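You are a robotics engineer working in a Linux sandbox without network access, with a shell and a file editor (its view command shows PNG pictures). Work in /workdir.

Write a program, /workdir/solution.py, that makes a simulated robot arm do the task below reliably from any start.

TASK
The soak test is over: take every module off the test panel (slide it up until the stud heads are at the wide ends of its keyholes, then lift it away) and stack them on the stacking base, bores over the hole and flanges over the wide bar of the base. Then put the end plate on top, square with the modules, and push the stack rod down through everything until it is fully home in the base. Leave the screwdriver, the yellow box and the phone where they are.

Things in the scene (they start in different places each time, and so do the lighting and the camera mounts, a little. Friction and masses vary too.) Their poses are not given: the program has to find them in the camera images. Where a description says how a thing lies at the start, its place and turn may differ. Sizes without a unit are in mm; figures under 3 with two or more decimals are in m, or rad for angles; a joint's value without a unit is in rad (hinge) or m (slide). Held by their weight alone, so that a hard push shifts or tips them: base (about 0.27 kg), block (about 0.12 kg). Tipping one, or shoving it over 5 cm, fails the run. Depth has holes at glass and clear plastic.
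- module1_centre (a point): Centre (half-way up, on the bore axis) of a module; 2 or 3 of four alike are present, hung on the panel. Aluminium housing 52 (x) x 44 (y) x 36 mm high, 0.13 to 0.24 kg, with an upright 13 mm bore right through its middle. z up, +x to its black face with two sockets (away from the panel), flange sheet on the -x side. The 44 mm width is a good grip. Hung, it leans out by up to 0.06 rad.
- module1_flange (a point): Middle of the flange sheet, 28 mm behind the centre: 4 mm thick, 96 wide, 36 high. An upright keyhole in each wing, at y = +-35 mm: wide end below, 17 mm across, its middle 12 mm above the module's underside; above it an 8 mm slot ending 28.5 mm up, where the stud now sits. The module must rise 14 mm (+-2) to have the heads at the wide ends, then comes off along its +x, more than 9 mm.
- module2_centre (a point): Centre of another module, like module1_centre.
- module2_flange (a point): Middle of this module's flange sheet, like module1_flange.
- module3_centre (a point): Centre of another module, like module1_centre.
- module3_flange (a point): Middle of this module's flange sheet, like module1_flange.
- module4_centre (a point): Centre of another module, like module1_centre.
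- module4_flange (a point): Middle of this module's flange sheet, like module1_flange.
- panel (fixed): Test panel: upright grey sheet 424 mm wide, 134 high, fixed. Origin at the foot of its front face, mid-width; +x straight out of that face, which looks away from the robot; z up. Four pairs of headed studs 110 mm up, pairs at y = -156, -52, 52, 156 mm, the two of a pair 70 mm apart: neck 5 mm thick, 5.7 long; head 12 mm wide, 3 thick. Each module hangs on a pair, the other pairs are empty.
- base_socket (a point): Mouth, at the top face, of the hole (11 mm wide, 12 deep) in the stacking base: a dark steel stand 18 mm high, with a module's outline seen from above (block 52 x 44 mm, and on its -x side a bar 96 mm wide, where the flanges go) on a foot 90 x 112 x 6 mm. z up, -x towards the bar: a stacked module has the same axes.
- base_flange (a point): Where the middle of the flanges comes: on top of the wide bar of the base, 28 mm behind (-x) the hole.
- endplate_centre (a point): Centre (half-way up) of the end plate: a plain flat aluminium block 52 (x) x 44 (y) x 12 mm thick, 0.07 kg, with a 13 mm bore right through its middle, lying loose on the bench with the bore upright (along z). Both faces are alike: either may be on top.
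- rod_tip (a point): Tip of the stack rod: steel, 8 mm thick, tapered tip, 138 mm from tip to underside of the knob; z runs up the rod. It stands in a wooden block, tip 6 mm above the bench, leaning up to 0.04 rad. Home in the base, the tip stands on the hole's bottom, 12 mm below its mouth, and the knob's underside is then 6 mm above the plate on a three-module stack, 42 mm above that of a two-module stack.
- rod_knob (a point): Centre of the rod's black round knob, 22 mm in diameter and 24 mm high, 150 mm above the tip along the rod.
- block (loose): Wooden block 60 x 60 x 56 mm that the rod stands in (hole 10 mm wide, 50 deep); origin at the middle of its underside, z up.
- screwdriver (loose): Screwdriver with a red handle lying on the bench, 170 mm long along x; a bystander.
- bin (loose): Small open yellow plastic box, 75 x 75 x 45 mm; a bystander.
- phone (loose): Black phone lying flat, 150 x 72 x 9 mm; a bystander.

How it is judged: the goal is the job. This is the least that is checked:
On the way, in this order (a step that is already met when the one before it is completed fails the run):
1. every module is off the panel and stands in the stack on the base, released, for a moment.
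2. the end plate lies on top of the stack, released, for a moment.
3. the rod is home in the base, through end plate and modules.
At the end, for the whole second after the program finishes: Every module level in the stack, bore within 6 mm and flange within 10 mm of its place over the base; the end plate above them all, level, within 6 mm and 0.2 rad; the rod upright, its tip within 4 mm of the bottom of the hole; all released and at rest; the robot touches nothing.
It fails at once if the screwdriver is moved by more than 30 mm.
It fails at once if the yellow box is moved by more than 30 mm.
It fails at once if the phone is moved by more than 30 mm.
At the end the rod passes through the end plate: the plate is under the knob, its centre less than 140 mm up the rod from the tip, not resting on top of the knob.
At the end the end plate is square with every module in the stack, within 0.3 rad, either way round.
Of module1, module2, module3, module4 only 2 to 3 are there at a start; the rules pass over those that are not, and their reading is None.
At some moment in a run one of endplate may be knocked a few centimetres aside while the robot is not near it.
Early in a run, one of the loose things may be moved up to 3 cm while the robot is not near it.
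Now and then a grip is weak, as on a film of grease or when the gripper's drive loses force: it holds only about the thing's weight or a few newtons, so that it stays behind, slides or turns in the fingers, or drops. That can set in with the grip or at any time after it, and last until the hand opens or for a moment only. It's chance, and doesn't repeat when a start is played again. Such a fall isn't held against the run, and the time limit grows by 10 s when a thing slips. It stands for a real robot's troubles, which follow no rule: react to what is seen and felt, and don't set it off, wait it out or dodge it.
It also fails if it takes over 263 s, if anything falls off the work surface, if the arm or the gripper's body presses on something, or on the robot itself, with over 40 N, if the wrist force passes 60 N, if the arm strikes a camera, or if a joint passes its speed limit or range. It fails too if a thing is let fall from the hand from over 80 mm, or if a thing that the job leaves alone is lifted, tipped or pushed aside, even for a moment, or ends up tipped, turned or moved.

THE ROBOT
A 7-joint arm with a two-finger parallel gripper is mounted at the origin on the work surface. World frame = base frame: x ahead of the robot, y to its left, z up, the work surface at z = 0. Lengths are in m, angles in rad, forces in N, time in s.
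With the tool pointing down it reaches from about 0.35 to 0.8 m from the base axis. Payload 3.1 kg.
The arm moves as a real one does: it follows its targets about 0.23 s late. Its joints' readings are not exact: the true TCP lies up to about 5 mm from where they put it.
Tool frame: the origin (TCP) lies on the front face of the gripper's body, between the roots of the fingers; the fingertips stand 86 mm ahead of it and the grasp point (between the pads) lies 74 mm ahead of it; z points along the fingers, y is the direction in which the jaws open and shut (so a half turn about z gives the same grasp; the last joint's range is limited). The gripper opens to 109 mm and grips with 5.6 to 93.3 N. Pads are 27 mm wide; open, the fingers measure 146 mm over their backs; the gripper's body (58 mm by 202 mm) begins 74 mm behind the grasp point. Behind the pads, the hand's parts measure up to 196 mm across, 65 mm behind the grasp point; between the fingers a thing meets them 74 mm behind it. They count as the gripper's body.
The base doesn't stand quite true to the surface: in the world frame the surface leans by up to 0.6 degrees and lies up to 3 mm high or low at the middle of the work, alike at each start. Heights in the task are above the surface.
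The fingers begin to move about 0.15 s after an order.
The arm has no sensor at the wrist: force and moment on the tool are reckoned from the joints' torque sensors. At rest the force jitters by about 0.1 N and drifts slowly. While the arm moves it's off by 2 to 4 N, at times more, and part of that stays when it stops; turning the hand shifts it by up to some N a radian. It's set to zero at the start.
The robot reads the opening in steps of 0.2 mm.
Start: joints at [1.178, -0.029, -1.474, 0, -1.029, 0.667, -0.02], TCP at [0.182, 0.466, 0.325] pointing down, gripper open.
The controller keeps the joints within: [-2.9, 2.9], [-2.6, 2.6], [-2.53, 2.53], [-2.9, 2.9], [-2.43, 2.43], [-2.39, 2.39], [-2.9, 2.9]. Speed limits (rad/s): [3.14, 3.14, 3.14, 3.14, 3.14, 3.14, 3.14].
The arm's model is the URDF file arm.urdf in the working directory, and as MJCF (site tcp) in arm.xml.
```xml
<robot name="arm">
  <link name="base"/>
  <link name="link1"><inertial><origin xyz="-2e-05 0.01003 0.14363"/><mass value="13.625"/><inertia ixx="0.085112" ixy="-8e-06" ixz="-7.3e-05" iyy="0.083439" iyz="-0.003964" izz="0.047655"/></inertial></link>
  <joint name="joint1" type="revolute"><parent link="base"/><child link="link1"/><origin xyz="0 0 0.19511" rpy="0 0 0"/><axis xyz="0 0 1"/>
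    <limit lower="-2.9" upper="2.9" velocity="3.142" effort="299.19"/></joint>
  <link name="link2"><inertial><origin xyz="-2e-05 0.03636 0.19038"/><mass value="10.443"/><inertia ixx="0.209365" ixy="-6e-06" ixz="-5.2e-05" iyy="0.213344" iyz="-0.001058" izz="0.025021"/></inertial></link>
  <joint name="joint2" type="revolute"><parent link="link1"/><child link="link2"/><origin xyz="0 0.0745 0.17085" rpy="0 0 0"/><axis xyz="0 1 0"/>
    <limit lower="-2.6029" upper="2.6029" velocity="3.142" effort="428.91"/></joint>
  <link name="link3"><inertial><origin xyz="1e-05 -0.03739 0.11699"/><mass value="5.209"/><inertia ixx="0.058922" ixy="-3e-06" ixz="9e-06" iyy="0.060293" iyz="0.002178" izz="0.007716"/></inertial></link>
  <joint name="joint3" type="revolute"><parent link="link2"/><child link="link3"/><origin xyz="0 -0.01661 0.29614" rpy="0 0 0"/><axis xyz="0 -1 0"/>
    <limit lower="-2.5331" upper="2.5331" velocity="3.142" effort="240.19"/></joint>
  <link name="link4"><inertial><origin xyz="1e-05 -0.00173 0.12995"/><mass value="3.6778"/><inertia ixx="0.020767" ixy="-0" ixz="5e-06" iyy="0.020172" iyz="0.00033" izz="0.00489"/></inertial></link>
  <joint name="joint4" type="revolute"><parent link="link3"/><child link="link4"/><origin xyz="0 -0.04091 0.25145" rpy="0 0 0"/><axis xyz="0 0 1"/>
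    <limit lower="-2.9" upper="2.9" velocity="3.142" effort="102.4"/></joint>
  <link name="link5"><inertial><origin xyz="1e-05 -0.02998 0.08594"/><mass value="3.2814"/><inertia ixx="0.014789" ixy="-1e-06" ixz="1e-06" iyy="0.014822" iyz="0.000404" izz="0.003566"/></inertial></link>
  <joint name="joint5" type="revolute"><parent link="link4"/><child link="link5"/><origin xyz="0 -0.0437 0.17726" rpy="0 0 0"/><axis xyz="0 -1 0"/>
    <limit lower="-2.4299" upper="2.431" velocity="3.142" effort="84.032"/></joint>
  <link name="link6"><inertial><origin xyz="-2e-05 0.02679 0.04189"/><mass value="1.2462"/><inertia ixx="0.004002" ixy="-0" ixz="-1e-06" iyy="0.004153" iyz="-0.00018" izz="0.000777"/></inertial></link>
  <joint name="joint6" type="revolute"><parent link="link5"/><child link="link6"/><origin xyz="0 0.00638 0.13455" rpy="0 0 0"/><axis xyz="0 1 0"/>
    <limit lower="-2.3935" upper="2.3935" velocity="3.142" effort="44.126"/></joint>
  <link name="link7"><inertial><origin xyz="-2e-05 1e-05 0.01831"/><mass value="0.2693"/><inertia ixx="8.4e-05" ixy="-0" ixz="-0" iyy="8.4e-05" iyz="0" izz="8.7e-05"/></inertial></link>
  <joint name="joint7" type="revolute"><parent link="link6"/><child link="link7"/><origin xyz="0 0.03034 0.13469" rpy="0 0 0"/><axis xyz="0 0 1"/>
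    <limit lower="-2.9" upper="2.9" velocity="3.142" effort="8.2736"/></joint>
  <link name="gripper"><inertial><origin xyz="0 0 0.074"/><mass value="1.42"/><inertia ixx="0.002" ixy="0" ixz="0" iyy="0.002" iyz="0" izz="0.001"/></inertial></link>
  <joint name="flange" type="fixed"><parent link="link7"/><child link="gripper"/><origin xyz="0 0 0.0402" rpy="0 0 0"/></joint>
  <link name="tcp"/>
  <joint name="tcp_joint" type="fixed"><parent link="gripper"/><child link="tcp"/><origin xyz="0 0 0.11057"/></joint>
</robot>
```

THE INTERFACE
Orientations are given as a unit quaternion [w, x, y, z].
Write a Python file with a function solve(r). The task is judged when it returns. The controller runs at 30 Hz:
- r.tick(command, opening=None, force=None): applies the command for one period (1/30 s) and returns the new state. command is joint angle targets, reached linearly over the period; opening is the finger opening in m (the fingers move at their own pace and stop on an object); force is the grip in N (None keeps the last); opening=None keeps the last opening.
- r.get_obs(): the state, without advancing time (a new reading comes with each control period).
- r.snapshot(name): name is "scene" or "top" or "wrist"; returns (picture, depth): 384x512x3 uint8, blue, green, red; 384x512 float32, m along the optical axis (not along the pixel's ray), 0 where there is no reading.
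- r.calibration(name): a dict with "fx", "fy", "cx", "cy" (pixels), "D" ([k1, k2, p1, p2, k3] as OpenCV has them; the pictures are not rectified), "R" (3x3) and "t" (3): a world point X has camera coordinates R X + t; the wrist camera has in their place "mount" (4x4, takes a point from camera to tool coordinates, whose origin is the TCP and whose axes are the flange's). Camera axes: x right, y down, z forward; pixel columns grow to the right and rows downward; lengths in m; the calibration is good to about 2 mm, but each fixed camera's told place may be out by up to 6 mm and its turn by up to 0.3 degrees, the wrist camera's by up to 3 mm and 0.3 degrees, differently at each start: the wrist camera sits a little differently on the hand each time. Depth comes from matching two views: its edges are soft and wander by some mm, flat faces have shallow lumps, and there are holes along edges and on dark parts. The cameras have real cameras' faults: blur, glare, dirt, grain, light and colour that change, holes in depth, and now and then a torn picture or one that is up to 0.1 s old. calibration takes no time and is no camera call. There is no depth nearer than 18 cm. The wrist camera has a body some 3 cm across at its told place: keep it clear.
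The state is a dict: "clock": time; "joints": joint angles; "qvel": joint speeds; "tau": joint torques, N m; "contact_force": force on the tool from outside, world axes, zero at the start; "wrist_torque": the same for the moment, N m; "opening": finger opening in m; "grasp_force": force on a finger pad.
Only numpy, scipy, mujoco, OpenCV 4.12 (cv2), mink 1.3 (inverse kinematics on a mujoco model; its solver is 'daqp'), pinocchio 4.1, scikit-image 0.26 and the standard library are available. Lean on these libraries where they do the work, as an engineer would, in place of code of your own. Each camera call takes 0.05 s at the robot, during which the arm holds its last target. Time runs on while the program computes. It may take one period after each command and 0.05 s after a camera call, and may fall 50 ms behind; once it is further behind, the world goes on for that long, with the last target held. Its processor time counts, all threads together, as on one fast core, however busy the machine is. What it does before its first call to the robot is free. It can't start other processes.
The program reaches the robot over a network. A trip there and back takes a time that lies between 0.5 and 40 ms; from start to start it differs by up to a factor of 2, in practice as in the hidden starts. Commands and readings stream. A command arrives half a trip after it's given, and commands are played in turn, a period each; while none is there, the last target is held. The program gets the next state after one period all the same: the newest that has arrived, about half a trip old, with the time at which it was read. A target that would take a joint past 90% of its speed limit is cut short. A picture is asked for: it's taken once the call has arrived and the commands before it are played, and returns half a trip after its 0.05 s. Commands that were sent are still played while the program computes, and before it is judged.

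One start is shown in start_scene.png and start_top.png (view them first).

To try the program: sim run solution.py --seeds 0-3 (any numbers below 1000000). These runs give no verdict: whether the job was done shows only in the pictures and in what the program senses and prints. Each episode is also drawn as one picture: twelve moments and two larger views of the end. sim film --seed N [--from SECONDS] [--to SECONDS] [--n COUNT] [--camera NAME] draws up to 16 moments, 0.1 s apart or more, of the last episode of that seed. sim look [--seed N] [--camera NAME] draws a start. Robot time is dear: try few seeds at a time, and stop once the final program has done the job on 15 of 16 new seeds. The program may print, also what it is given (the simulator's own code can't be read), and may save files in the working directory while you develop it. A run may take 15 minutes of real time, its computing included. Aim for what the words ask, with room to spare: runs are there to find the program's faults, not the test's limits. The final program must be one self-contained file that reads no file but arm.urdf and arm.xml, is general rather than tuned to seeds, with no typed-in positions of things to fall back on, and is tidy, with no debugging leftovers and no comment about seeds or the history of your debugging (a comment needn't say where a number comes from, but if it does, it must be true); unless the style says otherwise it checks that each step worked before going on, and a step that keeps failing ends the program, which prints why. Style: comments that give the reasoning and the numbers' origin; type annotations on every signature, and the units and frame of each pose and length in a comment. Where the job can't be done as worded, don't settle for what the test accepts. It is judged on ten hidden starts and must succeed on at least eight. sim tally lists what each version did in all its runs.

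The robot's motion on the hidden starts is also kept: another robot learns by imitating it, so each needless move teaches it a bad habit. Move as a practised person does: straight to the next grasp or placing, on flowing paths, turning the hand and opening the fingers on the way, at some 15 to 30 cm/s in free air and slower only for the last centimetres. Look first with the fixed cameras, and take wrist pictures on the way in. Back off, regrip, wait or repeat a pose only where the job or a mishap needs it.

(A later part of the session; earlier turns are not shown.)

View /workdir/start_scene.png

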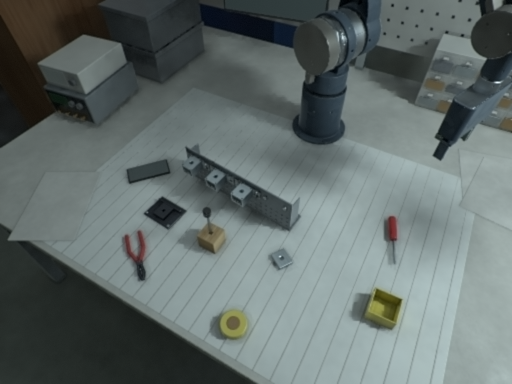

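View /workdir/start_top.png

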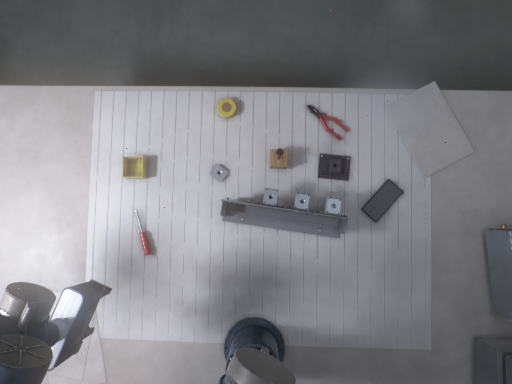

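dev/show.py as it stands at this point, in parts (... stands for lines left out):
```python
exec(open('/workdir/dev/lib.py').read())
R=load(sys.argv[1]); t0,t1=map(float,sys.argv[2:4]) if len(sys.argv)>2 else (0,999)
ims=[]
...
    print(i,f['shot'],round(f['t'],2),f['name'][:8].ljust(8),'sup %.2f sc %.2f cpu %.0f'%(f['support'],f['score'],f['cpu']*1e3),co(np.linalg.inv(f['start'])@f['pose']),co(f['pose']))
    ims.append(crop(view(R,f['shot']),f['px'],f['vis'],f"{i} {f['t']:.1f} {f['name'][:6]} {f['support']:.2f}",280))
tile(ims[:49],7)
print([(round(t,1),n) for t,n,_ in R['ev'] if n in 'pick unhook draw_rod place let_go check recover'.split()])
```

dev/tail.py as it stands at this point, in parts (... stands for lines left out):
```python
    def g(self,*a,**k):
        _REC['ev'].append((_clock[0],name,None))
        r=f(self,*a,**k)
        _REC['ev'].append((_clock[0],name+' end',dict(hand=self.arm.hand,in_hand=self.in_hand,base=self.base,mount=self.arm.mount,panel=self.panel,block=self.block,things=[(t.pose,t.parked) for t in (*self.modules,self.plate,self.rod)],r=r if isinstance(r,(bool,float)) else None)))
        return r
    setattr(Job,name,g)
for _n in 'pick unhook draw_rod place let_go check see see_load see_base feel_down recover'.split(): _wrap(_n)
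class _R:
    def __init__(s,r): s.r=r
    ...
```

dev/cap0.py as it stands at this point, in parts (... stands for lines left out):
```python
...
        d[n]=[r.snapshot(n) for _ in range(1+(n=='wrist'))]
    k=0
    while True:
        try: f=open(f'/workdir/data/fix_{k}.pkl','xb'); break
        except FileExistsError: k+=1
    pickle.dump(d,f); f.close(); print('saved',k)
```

```bash
cd /workdir; cat > solution.py <<'E'
"""Take the modules off the test panel, stack them on the base, cap and pin the stack.

The fixed cameras find everything to about a centimetre. The wrist camera, calibrated on the
fingers, measures each thing on the way in; for placing it measures the load and the base in the
same picture, so that the errors of the arm and of the camera's mount cancel. Every step is
checked by picture, force or finger opening, and a thing that slips is found and taken again.

Poses are 4x4 matrices in m, in the world (robot base) frame unless said otherwise. Angles are in
rad. Heights are above the bench. A box is the 4x4 map of the cube [-1, 1]^3 onto it.
"""

from collections import deque
from collections.abc import Callable, Iterable, Sequence
from dataclasses import dataclass, field
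from typing import Any

import cv2
import mink
import mujoco
import numpy as np
import pinocchio
from scipy.spatial.transform import Rotation

Array = np.ndarray
Span = tuple[float, float]
MM = 0.001
UP = np.array([0.0, 0.0, 1.0])


class Trouble(Exception):
    """A step did not work; the message says why."""


class Lost(Trouble):
    """The thing in work is not where it was thought to be."""


# ------------------------------------------------------------------------------ geometry

def frame(x: float = 0.0, y: float = 0.0, z: float = 0.0,
          yaw: float = 0.0, pitch: float = 0.0, roll: float = 0.0) -> Array:
    """Pose from a position (m) and turns about z, y and x in that order (rad)."""
    pose = np.eye(4)
    pose[:3, :3] = pinocchio.rpy.rpyToMatrix(float(roll), float(pitch), float(yaw))
    pose[:3, 3] = x, y, z
    return pose


def unframe(pose: Array) -> Array:
    """The six arguments of `frame` that give a pose."""
    return np.array([*pose[:3, 3], *pinocchio.rpy.matrixToRpy(pose[:3, :3].copy())[::-1]])


def yaw_of(pose: Array) -> float:
    """Heading (rad) of a pose's x axis."""
    return float(np.arctan2(pose[1, 0], pose[0, 0]))


def wrap(angle: float) -> float:
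    """The same angle (rad) within half a turn of zero."""
    return (angle + np.pi) % (2 * np.pi) - np.pi


def angle_between(first: Array, second: Array) -> float:
    """The turn (rad) from one pose to another."""
    return float(np.arccos(np.clip((np.sum(first[:3, :3] * second[:3, :3]) - 1) / 2, -1, 1)))


def distance_between(first: Array, second: Array) -> float:
    """The distance (m) from one pose to another."""
    return float(np.linalg.norm(first[:3, 3] - second[:3, 3]))


def shifted(pose: Array, shift: Array) -> Array:
    """A pose moved by a vector (m) of the frame that it is given in."""
    return frame(*shift) @ pose


def carry(pose: Array, points: Array) -> Array:
    """Points (m) given in the frame of `pose`, in the frame that `pose` is given in."""
    return points @ pose[:3, :3].T + pose[:3, 3]


def box(x: Span, y: Span, z: Span) -> Array:
    """A box (m) from its spans (mm)."""
    spans = np.array([x, y, z]) * MM
    result = np.diag([*np.abs(spans[:, 1] - spans[:, 0]) / 2, 1.0])
    result[:3, 3] = spans.mean(axis=1)
    return result


def inside(points: Array, boxes: Array, margin: float = 0.0) -> Array:
    """Which points lie in one of the boxes, grown by `margin` (all in one frame, m)."""
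    limits = 1 + margin / np.linalg.norm(boxes[:, :3, :3], axis=1)
    return np.any([(np.abs(carry(inverse, points)) < limit).all(axis=-1)
                   for inverse, limit in zip(np.linalg.inv(boxes), limits)], axis=0)


def hidden(points: Array, eye: Array, boxes: Array) -> Array:
    """Which points one of the boxes hides from `eye` (all in one frame, m)."""
    inverse = np.linalg.inv(boxes)
    start = (inverse[:, :3, :3] @ eye + inverse[:, :3, 3])[:, :, None]
    ray = inverse[:, :3, :3] @ (points - eye).T + 1e-12
    near, far = (-1 - start) / ray, (1 - start) / ray
    enter, leave = np.minimum(near, far).max(axis=1), np.maximum(near, far).min(axis=1)
    return ((enter < leave) & (enter < 1) & (leave > 0)).any(axis=0)


def separations(first: Array, second: Array) -> tuple[Array, Array, Array]:
    """For world boxes (broadcast): their six face normals, turned upward, and along each how
    far (m) the first's centre lies past the second's, and how far it must for them to part."""
    first, second = np.broadcast_arrays(first, second)
    sides = np.concatenate([first[..., :3, :3], second[..., :3, :3]], axis=-1)
    axes = np.swapaxes(sides / np.linalg.norm(sides, axis=-2, keepdims=True), -1, -2)
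    axes = axes * np.where(axes[..., 2:] < 0, -1, 1)
    return axes, (axes @ (first - second)[..., :3, 3:])[..., 0], np.abs(axes @ sides).sum(axis=-1)


def room(moving: Array, fixed: Array) -> Array:
    """The gap (m, negative: overlap) from some world boxes to each of some others; never more
    than the true distance."""
    _, apart, extent = separations(moving[:, None], fixed)
    return (np.abs(apart) - extent).max(axis=-1).min(axis=0)


# ------------------------------------------------------------------------------ pictures

class Lens:
    """A camera's optics: turns its pictures into those of an ideal pinhole camera."""

    def __init__(self, calibration: dict[str, Any]) -> None:
        c = calibration
        self.matrix = np.array([[c["fx"], 0, c["cx"]], [0, c["fy"], c["cy"]], [0, 0, 1.0]])
        self.maps = cv2.initUndistortRectifyMap(self.matrix, np.asarray(c["D"]), None,
                                                self.matrix, (512, 384), cv2.CV_32FC1)
        pixels = np.dstack([*np.meshgrid(np.arange(512), np.arange(384)), np.ones((384, 512))])
        self.rays = (pixels @ np.linalg.inv(self.matrix).T).astype(np.float32)


class View:
    """A picture, with its depth turned into heights above the bench as seen in that same
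    picture, which takes the bench's lean and the camera's error in height out of them."""

    def __init__(self, shot: tuple[Array, Array], lens: Lens, pose: Array) -> None:
        self.lens, self.pose, self.eye = lens, pose, pose[:3, 3]  # the camera in the world
        self.projection = lens.matrix @ np.linalg.inv(pose)[:3]
        self.colour = cv2.remap(shot[0], *lens.maps, cv2.INTER_LINEAR).astype(np.float32)
        self.depth = cv2.remap(shot[1], *lens.maps, cv2.INTER_NEAREST)
        self.depth[self.depth <= 0] = np.nan
        self.normal, self.offset = self.fit_bench()  # the bench is normal . p = offset (world, m)
        along = (pose[:3, :3].T @ self.normal).astype(np.float32)
        self.heights = self.depth * (lens.rays @ along) + np.float32(self.height_of(self.eye))

    def points(self, where: Any = np.s_[:]) -> Array:
        """World points (m) of those of some pixels (an index) that have depth."""
        depth = self.depth[where]
        seen = np.isfinite(depth)
        return carry(self.pose, self.lens.rays[where][seen] * depth[seen, None])

    def fit_bench(self) -> tuple[Array, float]:
        """The plane of the many points near z = 0, with the things on it trimmed away."""
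        points = self.points(np.s_[::5, ::5])
        points = points[(np.abs(points[:, 2]) < 0.04) & (np.hypot(points[:, 0], points[:, 1]) < 0.9)]
        if len(points) < 100:
            return UP, 0.0
        basis = np.column_stack([points[:, :2], np.ones(len(points))])
        error = points[:, 2] - np.median(points[:, 2])
        for _ in range(5):
            keep = np.abs(error) <= 2.5 * np.median(np.abs(error))
            slope = np.linalg.lstsq(basis[keep], points[keep, 2], rcond=None)[0]
            error = points[:, 2] - basis @ slope
        normal = np.array([-slope[0], -slope[1], 1.0])
        return normal / np.linalg.norm(normal), float(slope[2] / np.linalg.norm(normal))

    def height_of(self, points: Array) -> Array:
        """Height (m) of world points above the bench."""
        return points @ self.normal - self.offset

    def level(self, x: float, y: float, height: float, yaw: float = 0.0) -> Array:
        """World pose at (x, y), `height` (m) above the bench and level with it, headed `yaw`."""
        side = np.cross(self.normal, [np.cos(yaw), np.sin(yaw), 0.0])
        side /= np.linalg.norm(side)
        pose = frame(x, y, (height + self.offset - self.normal[:2] @ (x, y)) / self.normal[2])
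        pose[:3, :3] = np.column_stack([np.cross(side, self.normal), side, self.normal])
        return pose

    def pixels(self, points: Array) -> Array:
        """Pixels (column, row) of world points (m)."""
        scaled = points @ self.projection[:, :3].T + self.projection[:, 3]
        return scaled[..., :2] / scaled[..., 2:]

    def window(self, points: Array, border: int) -> tuple[slice, slice]:
        """The rows and columns that hold some world points (m), with a border (pixels)."""
        pixels = self.pixels(points)
        low, high = np.clip([pixels.min(axis=0) - border, pixels.max(axis=0) + border], 0, 512).astype(int)
        return np.s_[low[1]:high[1], low[0]:high[0]]

    def slopes(self, window: tuple[slice, slice]) -> Array:
        """The change along columns and rows of brightness, then of red against blue, over the
        steepest change nearby plus the grain. So a faint clean edge counts nearly as much as a
        harsh shadow, and noise counts little."""
        smooth = cv2.GaussianBlur(self.colour[window], (0, 0), 0.7)
        channels = cv2.split(cv2.transform(smooth, np.array([[0.3, 0.4, 0.3], [-0.4, 0.0, 0.4]])))
        slopes = [cv2.Sobel(c, cv2.CV_32F, dx, 1 - dx, scale=1 / 8) for c in channels for dx in (1, 0)]
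        size = np.sqrt(sum(slope * slope for slope in slopes))
        grain = 1.0 + 2 * float(np.percentile(size[::3, ::3], 30))  # grey levels a pixel
        return cv2.merge(slopes) / (cv2.blur(cv2.dilate(size, np.ones((3, 3))), (3, 3)) + grain)[..., None]


class Plan:
    """A view redrawn on a level grid `height` above the bench and `reach` to each side of
    `centre` (world x, y; all m), so that whatever lies at that height has its true shape."""

    def __init__(self, view: View, centre: Sequence[float], height: float, reach: float, cell: float) -> None:
        self.view, self.height, self.cell = view, height, cell
        self.size = 2 * int(reach / cell) + 1
        corner = -(self.size // 2) * cell
        self.pose = view.level(centre[0], centre[1], height) @ frame(corner, corner)  # the first cell
        self.to_world = self.pose @ np.array([[cell, 0, 0], [0, cell, 0], [0, 0, 0], [0, 0, 1.0]])

    def points(self) -> Array:
        """World points (m) of the cells."""
        index = np.arange(self.size)
        return np.dstack([*np.meshgrid(index, index), np.ones((self.size,) * 2)]) @ self.to_world[:3].T

    def draw(self, image: Array) -> Array:
        """An image of the view on this grid; NaN outside the picture."""
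        return cv2.warpPerspective(image, self.view.projection @ self.to_world, (self.size,) * 2,
                                   flags=cv2.INTER_NEAREST | cv2.WARP_INVERSE_MAP, borderValue=[np.nan] * 3)

    def surface(self) -> Array:
        """+1 where depth finds a surface at this height, -1 where it sees through to something
        lower, 0 where it has a hole or something higher is in the way."""
        band = min(self.height / 2, 6 * MM)
        above = self.draw(self.view.heights) - self.height
        return np.where(above < 2 * band, np.clip(1 + above / band, -1, 1), 0).astype(np.float32)

    def darkness(self) -> Array:
        """+1 where the picture is far darker than the bench, -1 where it is about as bright,
        0 where something tall is in the way."""
        grey = self.draw(self.view.colour).mean(axis=2)
        bench = np.nanpercentile(grey, 70) + 1 if np.isfinite(grey).any() else 1.0
        dark = np.nan_to_num(np.clip((0.65 - grey / bench) / 0.25, -1, 1))
        return np.where(self.draw(self.view.heights) > 30 * MM, 0, dark).astype(np.float32)

    def vivid(self) -> Array:
        """Which cells are wood, red or yellow; judged against the bench, as the light varies."""
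        colour = self.draw(cv2.blur(self.view.colour, (3, 3)))
        warmth = (colour[..., 2] - colour[..., 0]) / (colour[..., 2] + colour[..., 0] + 20)
        return warmth - np.nanmedian(warmth) > 0.07

    def dots(self) -> Array:
        """0 to 1: how clearly a cell lies near a low dark spot as wide as a bore."""
        grey = cv2.medianBlur(self.view.colour.mean(axis=2), 3)  # the median drops dead pixels
        grey = np.nan_to_num(np.log(self.draw(grey) + 10))
        ring = [np.round(12 * MM / self.cell * np.array([np.cos(a), np.sin(a)])).astype(int)
                for a in np.arange(8) * np.pi / 4]
        dots = np.clip((np.min([np.roll(grey, step, (0, 1)) for step in ring], axis=0) - grey) / 0.25, 0, 1)
        dots[cv2.dilate(np.nan_to_num(self.draw(self.view.heights)), np.ones((3, 3))) > 35 * MM] = 0
        return cv2.dilate(dots, np.ones((5, 5)))  # the fixed cameras disagree by up to a centimetre

    def match(self, evidence: Array, size: Span, yaws: Iterable[float],
              bore: float = 0.0, bonus: Array | float = 0.0) -> tuple[Array, float]:
        """Find a rectangle of `size` with a `bore` (mm) in a map of evidence for it. Returns its
        world pose and a score: 1 if all is for it inside and against it around, plus `bonus`."""
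        half = int((np.hypot(*size) / 2 + 8) * MM / self.cell)
        u, v = np.meshgrid(*[np.arange(-half, half + 1) * self.cell / MM] * 2)
        padded = np.pad(evidence.astype(np.float32), half)
        best = (-np.inf, (0, 0), 0.0)
        for yaw in yaws:
            x, y = u * np.cos(yaw) + v * np.sin(yaw), v * np.cos(yaw) - u * np.sin(yaw)
            out = np.maximum(np.abs(x) - size[0] / 2, np.abs(y) - size[1] / 2)
            face = np.clip(0.5 - np.maximum(out, bore / 2 - np.hypot(x, y)) * MM / self.cell, 0, 1)
            around = (1 - face) * (out < 8)
            template = (face / face.sum() - around / around.sum()).astype(np.float32) / 2
            _, score, _, where = cv2.minMaxLoc(cv2.matchTemplate(padded, template, cv2.TM_CCORR) + bonus)
            best = max(best, (score, where, yaw))
        score, (column, row), yaw = best
        return self.pose @ frame(column * self.cell, row * self.cell, 0.0, yaw), score


# ------------------------------------------------------------------------------ edge fitting
# Edges are an array with a row per edge point: its place (m) and direction in the thing's frame,
# then +1 if the picture is brighter to its right as the camera sees it, -1 if darker, 0 if either.
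# A model gives the edges that show from a camera position (m) in the thing's frame.

Model = Callable[[Array], Array]
SUPPORT = 0.4  # in recorded pictures right poses showed 0.5 to 0.95 of their edges, wrong ones up to 0.4


def line(start: Sequence[float], end: Sequence[float], sign: int = 0) -> Array:
    """Edge points about every 3 mm between two points (mm)."""
    start, end = np.array(start, float), np.array(end, float)
    length = np.linalg.norm(end - start)
    count = max(2, int(length / 3))
    places = start + np.outer((np.arange(count) + 0.5) / count, end - start)
    return np.column_stack([places * MM, np.tile([*(end - start) / length, sign], (count, 1))])


def circle(centre: Sequence[float], radius: float, sign: int, count: int) -> Array:
    """Edge points around a circle about z (mm); sign +1 is a dark spot seen from above."""
    angle = np.arange(count) * 2 * np.pi / count
    cos, sin, zero = np.cos(angle), np.sin(angle), np.zeros(count)
    places = centre + radius * np.column_stack([cos, sin, zero])
    return np.column_stack([places * MM, -sin, cos, zero, zero + sign])


def box_edges(spans: Sequence[Span], eye: Array, outline_only: bool = False) -> Array:
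    """The edges of a box (spans in mm) that show from `eye` (m, same frame)."""
    facing = [(eye[i] < low * MM, eye[i] > high * MM) for i, (low, high) in enumerate(spans)]
    edges = [np.empty((0, 7))]
    for along, i, j in ((0, 1, 2), (1, 2, 0), (2, 0, 1)):
        for a, b in np.ndindex(2, 2):
            if facing[i][a] != facing[j][b] or (facing[i][a] and not outline_only):
                ends = np.zeros((2, 3))
                ends[:, along], ends[:, i], ends[:, j] = spans[along], spans[i][a], spans[j][b]
                edges.append(line(*ends))
    return np.vstack(edges)


def rebased(model: Model, pose: Array) -> Model:
    """The model of a thing that has `pose` in some frame, as a model in that frame."""
    def edges_there(eye: Array) -> Array:
        """The thing's edges in that frame."""
        edges = model(carry(np.linalg.inv(pose), eye))
        return np.column_stack([carry(pose, edges[:, :3]), edges[:, 3:6] @ pose[:3, :3].T, edges[:, 6]])
    return edges_there


@dataclass
class Fit:
    """Result of an edge fit."""

    pose: Array
    support: float  # share of the visible edge points at which the picture has an edge
    score: float  # 0 to 1: their mean edge strength, to compare poses by


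def fit_edges(view: View, model: Model, pose: Array, spread: Sequence[float], screens: Array) -> Fit:
    """Shift a thing from a world pose until its edges lie on the picture's. `spread` is how far
    it may be off along (mm) and about (mrad) its x, y, z; `screens` are world boxes that may
    hide parts of it."""
    spread = np.array(spread) * MM
    edges = model(carry(np.linalg.inv(pose), view.eye))
    pixels = view.pixels(carry(pose, edges[:, :3]))
    framed = ((pixels > 8) & (pixels < (503, 375))).all(axis=1)
    edges = edges[framed & ~hidden(carry(pose, edges[:, :3]), view.eye, screens)]
    if len(edges) < 20:
        return Fit(pose, 0.0, 0.0)
    places, directions, signs = edges[:, :3], edges[:, 3:6], edges[:, 6:].astype(np.float32)
    window = view.window(carry(pose, places), 20)
    image, corner = view.slopes(window), np.float32([window[1].start, window[0].start])

    def moved(step: Array) -> Array:
        """The world pose after a step, given in units of `spread`."""
        x, y, z, roll, pitch, yaw = step * spread
        return pose @ frame(x, y, z, yaw, pitch, roll)

    def strength(at: Array, normals: Array) -> Array:
        """0 to 1: how clearly the picture has an edge at some pixels for each edge point."""
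        slopes = cv2.remap(image, at.astype(np.float32) - corner, None, cv2.INTER_LINEAR)
        across, down = normals.T.astype(np.float32)[:, :, None]
        light = slopes[..., 0] * across + slopes[..., 1] * down
        warmth = slopes[..., 2] * across + slopes[..., 3] * down
        return np.where(signs == 0, np.sqrt(light * light + warmth * warmth), np.maximum(light * signs, 0))

    def linearise(step: Array) -> tuple[Array, Array, Array]:
        """Pixels of the edge points, their normals, and how the pixels follow the step."""
        now = moved(step)
        at = view.pixels(carry(now, places))
        along = view.pixels(carry(now, places + 0.1 * MM * directions)) - at
        along /= np.linalg.norm(along, axis=1, keepdims=True)
        follow = [view.pixels(carry(moved(step + 0.01 * axis), places)) - at for axis in np.eye(6)]
        return at, np.column_stack([-along[:, 1], along[:, 0]]), np.stack(follow, axis=2) / 0.01

    # First try poses all over the spread, as the nearest edge is often the wrong one.
    step, random = np.zeros(6), np.random.default_rng(0)
    at, normals, follow = linearise(step)
    for scale in (1.0, 0.5, 0.25):
        tries = step + np.vstack([np.zeros(6), random.normal(0, scale, (250, 6)) * (spread > 0)])
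        scores = strength(at[:, None] + np.swapaxes(follow @ tries.T, 1, 2), normals).mean(axis=0)
        step = tries[np.argmax(scores - 0.003 * np.sum(tries ** 2, axis=1))]
    # Then Gauss-Newton on the distances to the nearest edges, with the spread as a prior.
    offsets = np.linspace(-2.5, 2.5, 21)  # pixels
    for _ in range(3):
        at, normals, follow = linearise(step)
        profile = strength(at[:, None] + offsets[:, None] * normals[:, None], normals)
        peaks = (profile[:, 1:-1] >= profile[:, :-2]) & (profile[:, 1:-1] > profile[:, 2:])
        merit = profile[:, 1:-1] * peaks * np.exp(-offsets[1:-1] ** 2 / 8)
        found, clearness = offsets[1:-1][merit.argmax(axis=1)], merit.max(axis=1)
        rows, change = np.einsum("ni,nij->nj", normals, follow), np.zeros(6)
        for width in (2.0, 1.0, 0.7):  # pixels: ever less patience with stray edges
            weights = 2 * clearness ** 2 / (1 + ((found - rows @ change) / width) ** 2)
            change = np.linalg.solve(rows.T * weights @ rows + np.eye(6), rows.T @ (weights * found) - step)
        step = step + change
    support = np.mean((clearness > 0.4) & (np.abs(found - rows @ change) < 0.9))
    return Fit(moved(step), float(support), float(profile[:, len(offsets) // 2].mean()))


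# ------------------------------------------------------------------------------ hand and things
# Sizes are the task's unless said to be from pictures. The hand frame has its origin at the grasp
# point, z up along the fingers, y along the jaws' travel and x towards the wrist camera, so that
# it is parallel to a module gripped from above.

TOOL_IN_HAND = frame(z=74 * MM) @ np.diag([-1.0, 1.0, -1.0, 1.0])
# Panel frame: the sheet with its braces behind (their depth from pictures), and the row of studs.
PANEL_BOXES = np.array([box((-55, 0), (-212, 212), (0, 134)), box((0, 9), (-197, 197), (104, 116))])
SLOTS = (-156 * MM, -52 * MM, 52 * MM, 156 * MM)  # the stud pairs along the panel's y
# A hung module's centre in the frame of its slot: the studs' middles are 26 mm up its flange, and
# it leans out as far as their 1.7 mm of play lets it.
HUNG_AT, HUNG_LEAN = frame(31 * MM, 0.0, 100.5 * MM), frame(pitch=0.055)
# Socket frame: foot, block and bar. The foot's middle is 4 mm behind the hole (from pictures).
BASE_BOXES = np.array([box((-49, 41), (-56, 56), (-18, -12)), box((-32, 26), (-22, 22), (-12, 0)),
                       box((-32, -26), (-48, 48), (-12, 0))])
SOCKET_ON_FOOT = frame(4 * MM, 0.0, 12 * MM)  # from the middle of the foot's top
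BLOCK_BOX = box((-30, 30), (-30, 30), (-56, 0))  # from the middle of the block's top
BENCH_BOX = box((-1000, 2000), (-1500, 1500), (-100, 0))  # from a level frame on the bench


def hand_boxes(opening: float) -> Array:
    """The hand at an opening (m), in the hand frame: fingers, their slides, body, camera, wrist."""
    inner = opening / 2 / MM
    return np.array([*(box((-13.5, 13.5), (s * inner, s * (inner + 18.5)), (-12, 74)) for s in (1, -1)),
                     *(box((-24, 24), (s * inner, s * (inner + 43.5)), (65, 74)) for s in (1, -1)),
                     box((-29, 29), (-101, 101), (74, 184)),
                     box((29, 105), (0, 40), (145, 185)),
                     box((-60, 60), (-60, 60), (184, 420))])


def hand_screens(opening: float) -> Array:
    """What of the hand blocks the wrist camera (hand frame); the body's lower edge is rounded."""
    return np.array([*hand_boxes(opening - 2 * MM)[:4], box((-29, 29), (-101, 101), (84, 150))])


def finger_edges(opening: float) -> Array:
    """The fingers' outline at an opening (m), in the hand frame. The sizes are fitted to wrist
    pictures from 28 starts, over which the errors of the camera's mount average out."""
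    inner = opening / 2 / MM
    return np.vstack([edge for s in (1, -1) for edge in (
        line((12.8, s * (inner + 18.1), -11), (12.8, s * (inner + 18.1), 25)),
        line((12.8, s * (inner + 10), -13.3), (12.8, s * (inner + 17), -13.3)),
        line((12.3, s * (inner + 1), -12), (12.3, s * (inner + 9), -12)),
        line((-13.3, s * inner, -11), (-13.3, s * inner, 12)),
        line((-2, s * (inner + 6), -12), (-10, s * inner, -12)))])


def module_edges(eye: Array) -> Array:
    """A module's clearest edges; the places of its screws and its black face are from pictures."""
    edges = []
    if eye[2] > 30 * MM:
        edges += [line((-24, y, 18), (26, y, 18)) for y in (22, -22)] + [circle((0, 0, 18), 7, 0, 24)]
        edges += [circle((x, y, 18), 1.9, 1, 14) for x in (22, -22) for y in (18, -18)]
    if eye[0] > 50 * MM:
        corners = [(26.3, 19, 15), (26.3, -19, 15), (26.3, -19, -15), (26.3, 19, -15)]
        sides = 4 if eye[0] > 0.6 * abs(eye[2]) else 1  # at a glancing angle only its top is clear
        edges += [line(corners[i], corners[(i + 1) % 4], 1) for i in range(sides)]
    return np.vstack(edges) if eye[2] > 30 * MM else module_outline(eye, *edges)


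def module_outline(eye: Array, *marks: Array) -> Array:
    """All edges of a module's housing and flange that show, along with some marks on it."""
    housing = box_edges([(-26, 26), (-22, 22), (-18, 18)], eye)
    flange = box_edges([(-30, -26), (-48, 48), (-18, 18)], eye, outline_only=True)
    bore = [circle((0, 0, -18), 7, 0, 24)] if eye[2] < -30 * MM else []
    edges = np.vstack([housing[housing[:, 0] > -25 * MM], flange, *bore])
    solids = np.array([box((-26, 25), (-21, 21), (-17, 17)), box((-29.5, -26.5), (-47, 47), (-17, 17))])
    return np.vstack([edges[~hidden(edges[:, :3], eye, solids)], *marks])


def plate_edges(eye: Array) -> Array:
    """The end plate's edges and the chamfered mouth of its bore."""
    return np.vstack([box_edges([(-26, 26), (-22, 22), (-6, 6)], eye),
                      circle((0, 0, np.copysign(6, eye[2])), 7, 0, 32)])


def rod_edges(eye: Array) -> Array:
    """Outline of knob and shaft (frame: the knob's centre, z up the rod)."""
    toward = np.array([*eye[:2], 0.0]) / (np.hypot(*eye[:2]) + 1e-9)
    top, bottom = circle((0, 0, 12), 11.2, 0, 48), circle((0, 0, -11), 10.6, 0, 32)
    edges = [top[top[:, :3] @ toward * eye[2] < 0], bottom[bottom[:, :3] @ toward * eye[2] > 0]]
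    for side in (np.cross(UP, toward), np.cross(toward, UP)):
        edges += [line(11.2 * side + 12 * UP, 11.2 * side - 10 * UP),
                  line(4 * side - 40 * UP, 4 * side - 135 * UP)[::2]]
    return np.vstack(edges)


def base_edges(eye: Array) -> Array:
    """The foot's outline and its two bright screws (places from pictures), the raised block's
    top and the hole (socket frame)."""
    block = box_edges([(-26, 26), (-22, 22), (-12, 0)], eye)
    return np.vstack([box_edges([(-49, 41), (-56, 56), (-18, -12)], eye, outline_only=True),
                      block[(block[:, 2] == 0) & (block[:, 0] > -25 * MM)], circle((0, 0, 0), 5.5, 1, 32),
                      *(circle((32, y, -10.5), 4.6, -1, 28) for y in (48, -48))])


def block_edges(eye: Array) -> Array:
    """The edges of the wooden block's top (frame: its middle)."""
    edges = box_edges([(-30, 30), (-30, 30), (-56, 0)], eye)
    return edges[edges[:, 2] == 0]


@dataclass(frozen=True, eq=False)
class Grip:
    """A way to hold a thing."""

    hand: Array  # the hand in the thing's frame
    width: float  # m, between the pads
    cost: float  # how much worse than the plain grip it is, in rad of turning


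def module_grips() -> Iterable[Grip]:
    """Pads on the 44 mm sides. Tilting the hand, or gripping high, keeps its body off the panel
    and off other modules. The grips from the front, from below, with the camera behind or across
    the 36 mm height are for a module that has fallen over."""
    for flip in (0.0, np.pi):
        about = frame(yaw=flip)
        for pitch in (0.0, 0.3, 0.55, 0.8):
            for z in (2, 12):
                yield Grip(frame(z=z * MM, pitch=pitch) @ about, 44 * MM, 2 * pitch + 0.04 * (z - 2) + flip)
        for pitch in (-0.5, 1.2, np.pi / 2, np.pi - 0.8):
            yield Grip(frame(6 * MM, pitch=pitch) @ about, 44 * MM, 2.0)
        for roll in (np.pi / 2, -np.pi / 2):
            for pitch in (0.6, 1.0):
                yield Grip(frame(8 * MM, roll=roll) @ frame(pitch=pitch) @ about, 36 * MM, 2.0)


def plate_grips() -> Iterable[Grip]:
    """Either pair of sides, tilted or not, with the fingertips' lowest corner 2.5 mm over the
    plate's underside."""
    for quarter in range(4):
        for pitch in (0.0, 0.2, -0.2, 0.4, -0.4, 0.6, -0.6, 0.8, -0.8):
            x, z = 8 * np.sin(pitch), 12 * np.cos(pitch) + 13.5 * abs(np.sin(pitch)) - 3.5
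            yield Grip(frame(yaw=quarter * np.pi / 2) @ frame(x * MM, 0.0, z * MM, pitch=pitch),
                       (52 if quarter % 2 else 44) * MM, 2 * abs(pitch) + 0.3 * (quarter % 2))


@dataclass(frozen=True, eq=False)
class Kind:
    """What is known of a kind of thing to be moved; all in its own frame."""

    name: str
    boxes: Array
    edges: Model
    grips: Sequence[Grip]
    turns: Sequence[float]  # rad about z: the ways it may go on the stack
    top: float  # m above its origin
    force: float  # N: ten times its weight or more, yet it slides before a snag overloads the wrist


MODULE = Kind("module", np.array([box((-26, 27), (-22, 22), (-18, 18)), box((-30, -26), (-48, 48), (-18, 18))]),
              module_edges, tuple(module_grips()), (0.0,), 18 * MM, 25.0)
PLATE = Kind("end plate", np.array([box((-26, 26), (-22, 22), (-6, 6))]),
             plate_edges, tuple(plate_grips()), (0.0, np.pi), 6 * MM, 25.0)
# The second grip is for a rod that lies on the bench, x up: the hand slants by 45 degrees to take
# it, and by as much the other way to hold it upright.
ROD = Kind("rod", np.array([box((-11, 11), (-11, 11), (-12, 12)), box((-4, 4), (-4, 4), (-150, -12))]),
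           rod_edges, (Grip(frame(z=1 * MM), 22 * MM, 0.0), Grip(frame(9.5 * MM, 0.0, 4 * MM, pitch=0.8), 22 * MM, 2.0)),
           tuple(np.arange(8) * np.pi / 4), 12 * MM, 20.0)


@dataclass(eq=False)
class Thing:
    """A module, the end plate or the rod, and where it is believed to be."""

    kind: Kind
    pose: Array  # world
    height: float  # m, of its origin above the bench while it rests
    lean: Array = field(default_factory=frame)  # its turn from a level frame while it rests
    parked: bool = False  # on its studs, or in its block

    @property
    def boxes(self) -> Array:
        """Its boxes in the world."""
        return self.pose @ self.kind.boxes


# ------------------------------------------------------------------------------ the fixed cameras
# `views` is the top camera's view, then the scene camera's.

def within_reach(points: Array) -> Array:
    """Which world points (m) lie where the arm can work."""
    radius = np.hypot(points[..., 0], points[..., 1])
    return (radius > 0.33) & (radius < 0.82) & (points[..., 0] > 0.15)


def bench_plans(views: Sequence[View], height: float) -> list[Plan]:
    """The arm's whole working area in each view, at `height` (m) above the bench."""
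    return [Plan(view, (0.5, 0.0), height, 0.55, 4 * MM) for view in views]


def find_panel(scene: View) -> Array:
    """World pose of the panel: the upright sheet that most points at its height lie on."""
    points = scene.points((scene.heights > 65 * MM) & (scene.heights < 140 * MM))
    flat = points[within_reach(points), :2]
    if len(flat) < 200:
        raise Trouble("the scene camera does not show the panel")
    best = (0, 0.0, 0.0)
    for yaw in np.arange(-np.pi / 2, np.pi / 2, 0.01):
        counts, bins = np.histogram(flat @ (np.cos(yaw), np.sin(yaw)), 200, (-0.8, 0.8))
        best = max(best, (counts.max(), yaw, bins[counts.argmax()] + 4 * MM))
    _, yaw, distance = best
    face = flat[np.abs(flat @ (np.cos(yaw), np.sin(yaw)) - distance) < 10 * MM]
    dx, dy, *middle = cv2.fitLine(face.astype(np.float32), cv2.DIST_HUBER, 0.002, 1e-4, 1e-4).ravel()
    along = (face - middle) @ (dx, dy)
    # Keep the 424 mm, plus noise, that hold most points: the rod may stand in line with the panel.
    start = max(np.percentile(along, np.arange(20)), key=lambda s: np.sum((along >= s) & (along < s + 0.44)))
    ends = np.percentile(along[(along >= start - 0.01) & (along < start + 0.45)], [1, 99])
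    x, y = middle + ends.mean() * np.array([dx, dy])
    outward = np.sign(dy * x - dx * y) * np.array([dy, -dx])  # the face looks away from the robot
    return scene.level(x, y, 0.0, np.arctan2(outward[1], outward[0]))


def find_modules(views: Sequence[View], panel: Array) -> list[Thing]:
    """The modules: at the stud pairs that have many depth points in front of them."""
    x, y, z = carry(np.linalg.inv(panel), np.vstack([view.points() for view in views])).T
    out = (x > 22 * MM) & (x < 62 * MM) & (z > 85 * MM) & (z < 140 * MM)  # clear of the sheet's depth noise
    counts = np.array([np.sum(out & (np.abs(y - slot) < 30 * MM)) for slot in SLOTS])
    slots = np.array(SLOTS)[counts > 0.4 * counts.max()]
    if not 2 <= len(slots) <= 3:
        raise Trouble(f"{len(slots)} modules are seen on the panel, where 2 or 3 should hang")
    return [Thing(MODULE, panel @ frame(y=slot) @ HUNG_AT @ HUNG_LEAN, HUNG_AT[2, 3], HUNG_LEAN, parked=True)
            for slot in slots]


def find_block(views: Sequence[View]) -> Array:
    """World pose of the middle of the wooden block's top."""
    plans = bench_plans(views, 56 * MM)
    evidence = np.mean([np.minimum(plan.surface(), plan.vivid()) for plan in plans], axis=0)
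    evidence[~within_reach(plans[0].points())] = -1
    pose, score = plans[0].match(evidence, (60, 60), np.arange(0, np.pi / 2, 0.2))
    if score < 0.25:
        raise Trouble("the fixed cameras do not show the rod's block")
    return pose


def find_base(views: Sequence[View], screens: Array) -> Array:
    """World pose of the base's socket: a dark foot of the right size, with a raised middle that
    tells it from the phone and from shadows. `screens`: world boxes that may hide parts of it."""
    plans = bench_plans(views, 6 * MM)
    evidence = np.mean([plan.darkness() for plan in plans], axis=0)
    evidence[~within_reach(plans[0].points())] = -1
    raised = cv2.blur(np.mean([plan.surface() for plan in bench_plans(views, 18 * MM)], axis=0), (9, 9))
    rough, score = plans[0].match(evidence, (90, 112), np.arange(0, np.pi, 0.2), bonus=0.3 * raised)
    if score < 0.3:
        raise Trouble("the fixed cameras do not show the stacking base")
    ways = []  # the foot's outline is the same turned by half; its screws and its hole are not
    for view in views:
        near = Plan(view, rough[:2, 3], 6 * MM, 0.09, 2 * MM)
        foot, _ = near.match(near.darkness(), (90, 112), yaw_of(rough) + np.arange(-0.2, 0.21, 0.04))
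        ways.append([fit_edges(view, base_edges, foot @ frame(yaw=yaw) @ SOCKET_ON_FOOT, (4, 4, 0, 0, 0, 30), screens)
                     for yaw in (0.0, np.pi)])
    top, scene = max(zip(*ways), key=lambda fits: fits[0].score + fits[1].score)
    # Each camera's told place is out by some mm; halfway between them is better than either.
    apart = (scene.pose - top.pose)[:3, 3]
    return shifted(top.pose, apart / 2) if np.linalg.norm(apart) < 20 * MM else top.pose


def find_plate(views: Sequence[View], taken: Array) -> Thing:
    """The end plate: a low grey step with a dark bore, outside the world boxes `taken`."""
    plans = bench_plans(views, 12 * MM)
    points = plans[0].points()
    evidence = np.mean([np.where(plan.vivid(), -1, plan.surface()) for plan in plans], axis=0)
    evidence[~within_reach(points) | inside(points, taken, 10 * MM)] = -1
    dots = np.mean([plan.dots() for plan in plans], axis=0)
    face, score = plans[0].match(evidence, (52, 44), np.arange(0, np.pi / 2, 0.3), bonus=0.4 * dots)
    if score < 0.3:
        raise Trouble("the fixed cameras do not show the end plate")
    fits = [fit_edges(views[0], plate_edges, face @ frame(z=-6 * MM, yaw=yaw), (4, 4, 0, 0, 0, 150), taken)
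            for yaw in np.arange(6) * np.pi / 6]
    return Thing(PLATE, max(fits, key=lambda fit: fit.score).pose, 6 * MM)


# ------------------------------------------------------------------------------ wrist depth

def fit_shaft(view: View, pose: Array) -> tuple[Array, int]:
    """The rod's world pose, swung about its knob onto the depth points of its shaft that lie
    within 12 mm of it, and how many points it rests on (0: too few, the pose is unchanged)."""
    local = np.linalg.inv(pose)
    points = carry(local, view.points(view.window(carry(pose, np.outer([0, -0.15], UP)), 25)))
    points = points[(np.hypot(*points[:, :2].T) < 12 * MM) & (points[:, 2] > -135 * MM) & (points[:, 2] < -35 * MM)]
    if len(points) < 40:
        return pose, 0
    # The camera sees the near half of the 8 mm shaft, on average pi/4 of the radius before its axis.
    toward = carry(local, view.eye)[:2]
    across, down = points[:, :2] - np.pi / 4 * 4 * MM * toward / np.linalg.norm(toward), points[:, 2:]
    slope = np.median(across / down, axis=0)
    for limit in (6 * MM, 5 * MM):
        keep = np.hypot(*(across - down * slope).T) < limit
        if keep.sum() < 30:
            return pose, 0
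        slope = np.linalg.lstsq(down[keep], across[keep], rcond=None)[0][0]
    return pose @ frame(pitch=np.arctan(slope[0]), roll=-np.arctan(slope[1])), int(keep.sum())


def strays(view: View, known: Array) -> list[Array]:
    """World points (m), cluster by cluster, of what stands on the bench outside the `known`
    world boxes. Pixels on steep steps are left out, as their depth hangs in mid-air."""
    heights = np.nan_to_num(view.heights)
    steep = cv2.morphologyEx(heights, cv2.MORPH_GRADIENT, np.ones((3, 3))) > 9 * MM
    mask = (heights > 3.5 * MM) & ~steep
    mask[mask] = ~inside(view.points(mask), known, 5 * MM)
    _, labels = cv2.connectedComponents(cv2.dilate(mask.astype(np.uint8), np.ones((7, 7))))
    points, labels = view.points(mask), labels[mask]
    return [points[labels == label] for label in np.flatnonzero(np.bincount(labels) > 150)]


def box_around(view: View, points: Array) -> Array:
    """The smallest upright world box on the bench that holds some world points (m)."""
    (x, y), (length, width), degrees = cv2.minAreaRect((points[:, :2] / MM).astype(np.float32))
    top = np.percentile(view.height_of(points), 95) / MM
    return view.level(x * MM, y * MM, 0.0, np.radians(degrees)) @ box(
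        (-length / 2 - 1, length / 2 + 1), (-width / 2 - 1, width / 2 + 1), (0, top))


def register(poses: Array, boxes: Array, points: Array) -> tuple[Array, Array]:
    """Pull many world poses of a thing (its `boxes` square in its own frame) onto world points
    (m) by iterated closest points. Returns them and the share of the points that each explains."""
    centres, halves = boxes[:, None, None, :3, 3], np.diagonal(boxes, 0, 1, 2)[:, None, None, :3]
    for width in np.geomspace(15 * MM, 2 * MM, 14):
        local = (points - poses[:, None, :3, 3]) @ poses[:, :3, :3]
        beyond = np.abs(local - centres) - halves
        outside = np.maximum(beyond, 0)
        distances = np.linalg.norm(outside, axis=-1) + np.minimum(beyond.max(axis=-1), 0)
        normals = np.where(distances[..., None] > 0, outside / np.maximum(distances, 1e-9)[..., None],
                           beyond == beyond.max(axis=-1, keepdims=True)) * np.sign(local - centres)
        normal = np.take_along_axis(normals, distances.argmin(axis=0)[None, ..., None], axis=0)[0]
        distance = distances.min(axis=0)[..., None]
        rows = np.concatenate([normal, np.cross(local, normal)], axis=-1)
        weighted = np.swapaxes(rows / (1 + (distance / width) ** 2), 1, 2)
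        step = np.linalg.solve(weighted @ rows + np.diag([1, 1, 1, 1e-3, 1e-3, 1e-3]), weighted @ distance)[..., 0]
        change = np.tile(np.eye(4), (len(poses), 1, 1))
        change[:, :3, :3], change[:, :3, 3] = Rotation.from_rotvec(step[:, 3:]).as_matrix(), step[:, :3]
        poses = poses @ change
    return poses, np.mean(1 / (1 + (distance[..., 0] / (3 * MM)) ** 2), axis=1)


def recognise(view: View, kind: Kind, points: Array, screens: Array) -> Fit | None:
    """A thing of some kind, lying in any way, in a cluster of world points (m); None if it is
    something else. Depth proposes poses, and the picture's edges decide between them."""
    random = np.random.default_rng(0)
    points = random.choice(points, 100)
    body = np.vstack([carry(part, random.uniform(-0.9, 0.9, (60, 3))) for part in kind.boxes])

    def rated(poses: Array) -> tuple[Array, Array]:
        """Registered poses and their merit: less where the camera sees through the thing."""
        poses, explained = register(poses, kind.boxes, points)
        world = body @ np.swapaxes(poses[:, :3, :3], 1, 2) + poses[:, None, :3, 3]
        heights = view.height_of(world)
        seen = cv2.remap(view.heights, view.pixels(world).astype(np.float32), None, cv2.INTER_NEAREST,
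                         borderValue=np.nan)
        return poses, explained - np.mean((seen < heights - 4 * MM) | (heights < -2 * MM), axis=1) * 2

    poses = np.tile(np.eye(4), (500, 1, 1))
    poses[:, :3, :3] = Rotation.random(len(poses), random).as_matrix()
    poses[:, :3, 3] = points.mean(axis=0) - kind.top * UP - poses[:, :3, :3] @ body.mean(axis=0)
    poses, merit = rated(poses)
    # Depth hardly tells a box's half turns apart, so all of them go on to the edge fit.
    halves = np.array([frame(), frame(yaw=np.pi), frame(pitch=np.pi), frame(roll=np.pi)])
    poses, merit = rated((poses[np.argsort(-merit)[:12:2], None] @ halves).reshape(-1, 4, 4))
    model = (lambda eye: module_outline(eye, module_edges(eye))) if kind is MODULE else kind.edges
    fits = [(fit_edges(view, model, pose, (2, 2, 1, 25, 25, 25), screens), worth)
            for pose, worth in zip(poses, merit) if worth > max(0.35, merit.max() - 0.35)]
    fits = [Fit(fit.pose, fit.support, fit.score + worth / 2) for fit, worth in fits if fit.support > SUPPORT]
    return max(fits, key=lambda fit: fit.score, default=None)


def bare_spots(view: View, near: Array) -> list[Array]:
    """Level world frames on the three widest patches of bare bench about a world point (m)."""
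    plan = Plan(view, near, 6 * MM, 0.25, 5 * MM)
    points = plan.points()
    bare = cv2.medianBlur(np.uint8(plan.surface() < -0.5), 5) * within_reach(points)
    width = cv2.distanceTransform(np.pad(bare, 1), cv2.DIST_L2, 3)[1:-1, 1:-1] * plan.cell
    # A module reaches 57 mm from its centre; past 90 mm, nearness counts for more than room.
    merit = np.where(width > 60 * MM, np.minimum(width, 90 * MM) - 0.1 * np.linalg.norm(points - near, axis=2), -1)
    spots = []
    while len(spots) < 3 and merit.max() > -1:
        point = points.reshape(-1, 3)[merit.argmax()]
        spots.append(view.level(point[0], point[1], 0.0))
        merit[np.linalg.norm(points - point, axis=2) < 60 * MM] = -1
    return spots


# ------------------------------------------------------------------------------ the arm

PERIOD = 1 / 30  # s
# Speeds (m/s): in free air, on the way in, in its last 3 cm, and to touch down. Meeting something
# hard was measured to give 14 N per cm/s; at CLOSE a picture 0.1 s old misleads by only 4.5 mm.
FAST, NEAR, CLOSE, CREEP = 0.26, 0.09, 0.045, 0.012
TURN_RATE = 1.2  # rad/s of the hand


def smoothing_weights() -> Array:
    """Weights of the last waypoints, newest first, that make the command: a 0.3 s bell, which
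    rounds corners and ramps speeds, led by 0.09 s to undo most of the 0.13 s first-order part of
    the arm's lag (fitted to its joint readings)."""
    bell = np.hanning(11) / np.hanning(11).sum()
    return bell + 0.09 / PERIOD * np.diff(bell, prepend=0.0)


def coordinates(hand: Array) -> Array:
    """The arguments of `frame` for a world pose of the hand, its yaw within half a turn of the
    arm's own heading, so that no leg winds the last joint through its stop."""
    result, heading = unframe(hand), np.arctan2(hand[1, 3], hand[0, 3])
    result[3] = heading + wrap(result[3] - heading)
    return result


class Arm:
    """Streams the hand along a queue of straight legs, which may be changed at any time."""

    def __init__(self, robot: Any, model: mujoco.MjModel) -> None:
        self.robot = robot
        self.state = robot.get_obs()
        self.scratch, self.target = mink.Configuration(model), mink.Configuration(model)
        self.target.update(self.state["joints"])
        self.reach = mink.FrameTask("tcp", "site", position_cost=1.0, orientation_cost=0.5)
        # The spare joint keeps elbow and wrist bent about as they are at the start.
        self.posture = mink.PostureTask(model, cost=np.array([0.1, 0.1, 1.5, 1, 1, 1, 0.1]) * 1e-3)
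        self.posture.set_target(self.state["joints"])
        self.weights = smoothing_weights()
        self.queue: deque[Array] = deque()  # waypoints to come, one a period, as `coordinates`
        self.recent = np.tile(coordinates(self.hand), (len(self.weights), 1))  # the last ones played
        self.opening, self.grip_force = float(self.state["opening"]), MODULE.force  # orders: m, N
        self.idle_force = np.array(self.state["contact_force"])  # N, world: what the sensing is off by
        calibration = robot.calibration("wrist")
        self.lens = Lens(calibration)
        self.mount = TOOL_IN_HAND @ calibration["mount"]  # the wrist camera in the hand frame

    def hand_at(self, joints: Array) -> Array:
        """World pose of the hand at some joint angles (rad)."""
        self.scratch.update(joints)
        return self.scratch.get_transform_frame_to_world("tcp", "site").as_matrix() @ np.linalg.inv(TOOL_IN_HAND)

    @property
    def hand(self) -> Array:
        """World pose of the hand by the joint readings."""
        return self.hand_at(self.state["joints"])

    @property
    def end(self) -> Array:
        """World pose of the hand when the queue has run out."""
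        return frame(*(self.queue[-1] if self.queue else self.recent[0]))

    @property
    def force(self) -> Array:
        """Force (N, world) on the hand that has come up in about the last second."""
        return self.state["contact_force"] - self.idle_force

    def solve(self, configuration: mink.Configuration, hand: Array, rounds: int) -> None:
        """Move a configuration towards the joint angles for a world pose of the hand."""
        self.reach.set_target(mink.SE3.from_matrix(hand @ TOOL_IN_HAND))
        for _ in range(rounds):
            step = mink.solve_ik(configuration, [self.reach, self.posture], 1.0, "daqp", damping=1e-5)
            configuration.integrate_inplace(step * min(1.0, 0.3 / (np.abs(step).max() + 1e-9)), 1.0)

    def reaches(self, hand: Array) -> bool:
        """Whether the arm gets to a world pose of the hand from where it is, with its joints
        0.15 rad short of their stops."""
        self.scratch.update(self.target.q)
        for waypoint in np.linspace(self.recent[0], coordinates(hand), 6)[1:]:
            self.solve(self.scratch, frame(*waypoint), 3)
        joints = self.scratch.q
        free = (np.abs(joints) < self.scratch.model.jnt_range[:, 1] - 0.15).all()
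        return free and distance_between(self.hand_at(joints), hand) < 2 * MM

    def route(self, poses: Array, speed: float) -> None:
        """Queue straight legs through one or more world poses of the hand, at `speed` (m/s)."""
        way = np.array([coordinates(pose) for pose in (self.end, *np.reshape(poses, (-1, 4, 4)))])
        legs = np.diff(way, axis=0)
        times = np.cumsum([0, *np.maximum(np.linalg.norm(legs[:, :3], axis=1) / speed,
                                          np.linalg.norm(legs[:, 3:], axis=1) / TURN_RATE) + 1e-9])
        ticks = np.linspace(0, times[-1], max(1, int(times[-1] / PERIOD + 0.7)) + 1)[1:]
        self.queue.extend(np.column_stack([np.interp(ticks, times, column) for column in way.T]))

    def halt(self) -> None:
        """Stop at once where the hand is, which also takes back any pressure."""
        self.queue.clear()
        self.recent[:] = coordinates(self.hand)

    def tick(self) -> None:
        """Play one period."""
        self.recent = np.vstack([self.queue.popleft() if self.queue else self.recent[0], self.recent[:-1]])
        self.solve(self.target, frame(*self.weights @ self.recent), 2)
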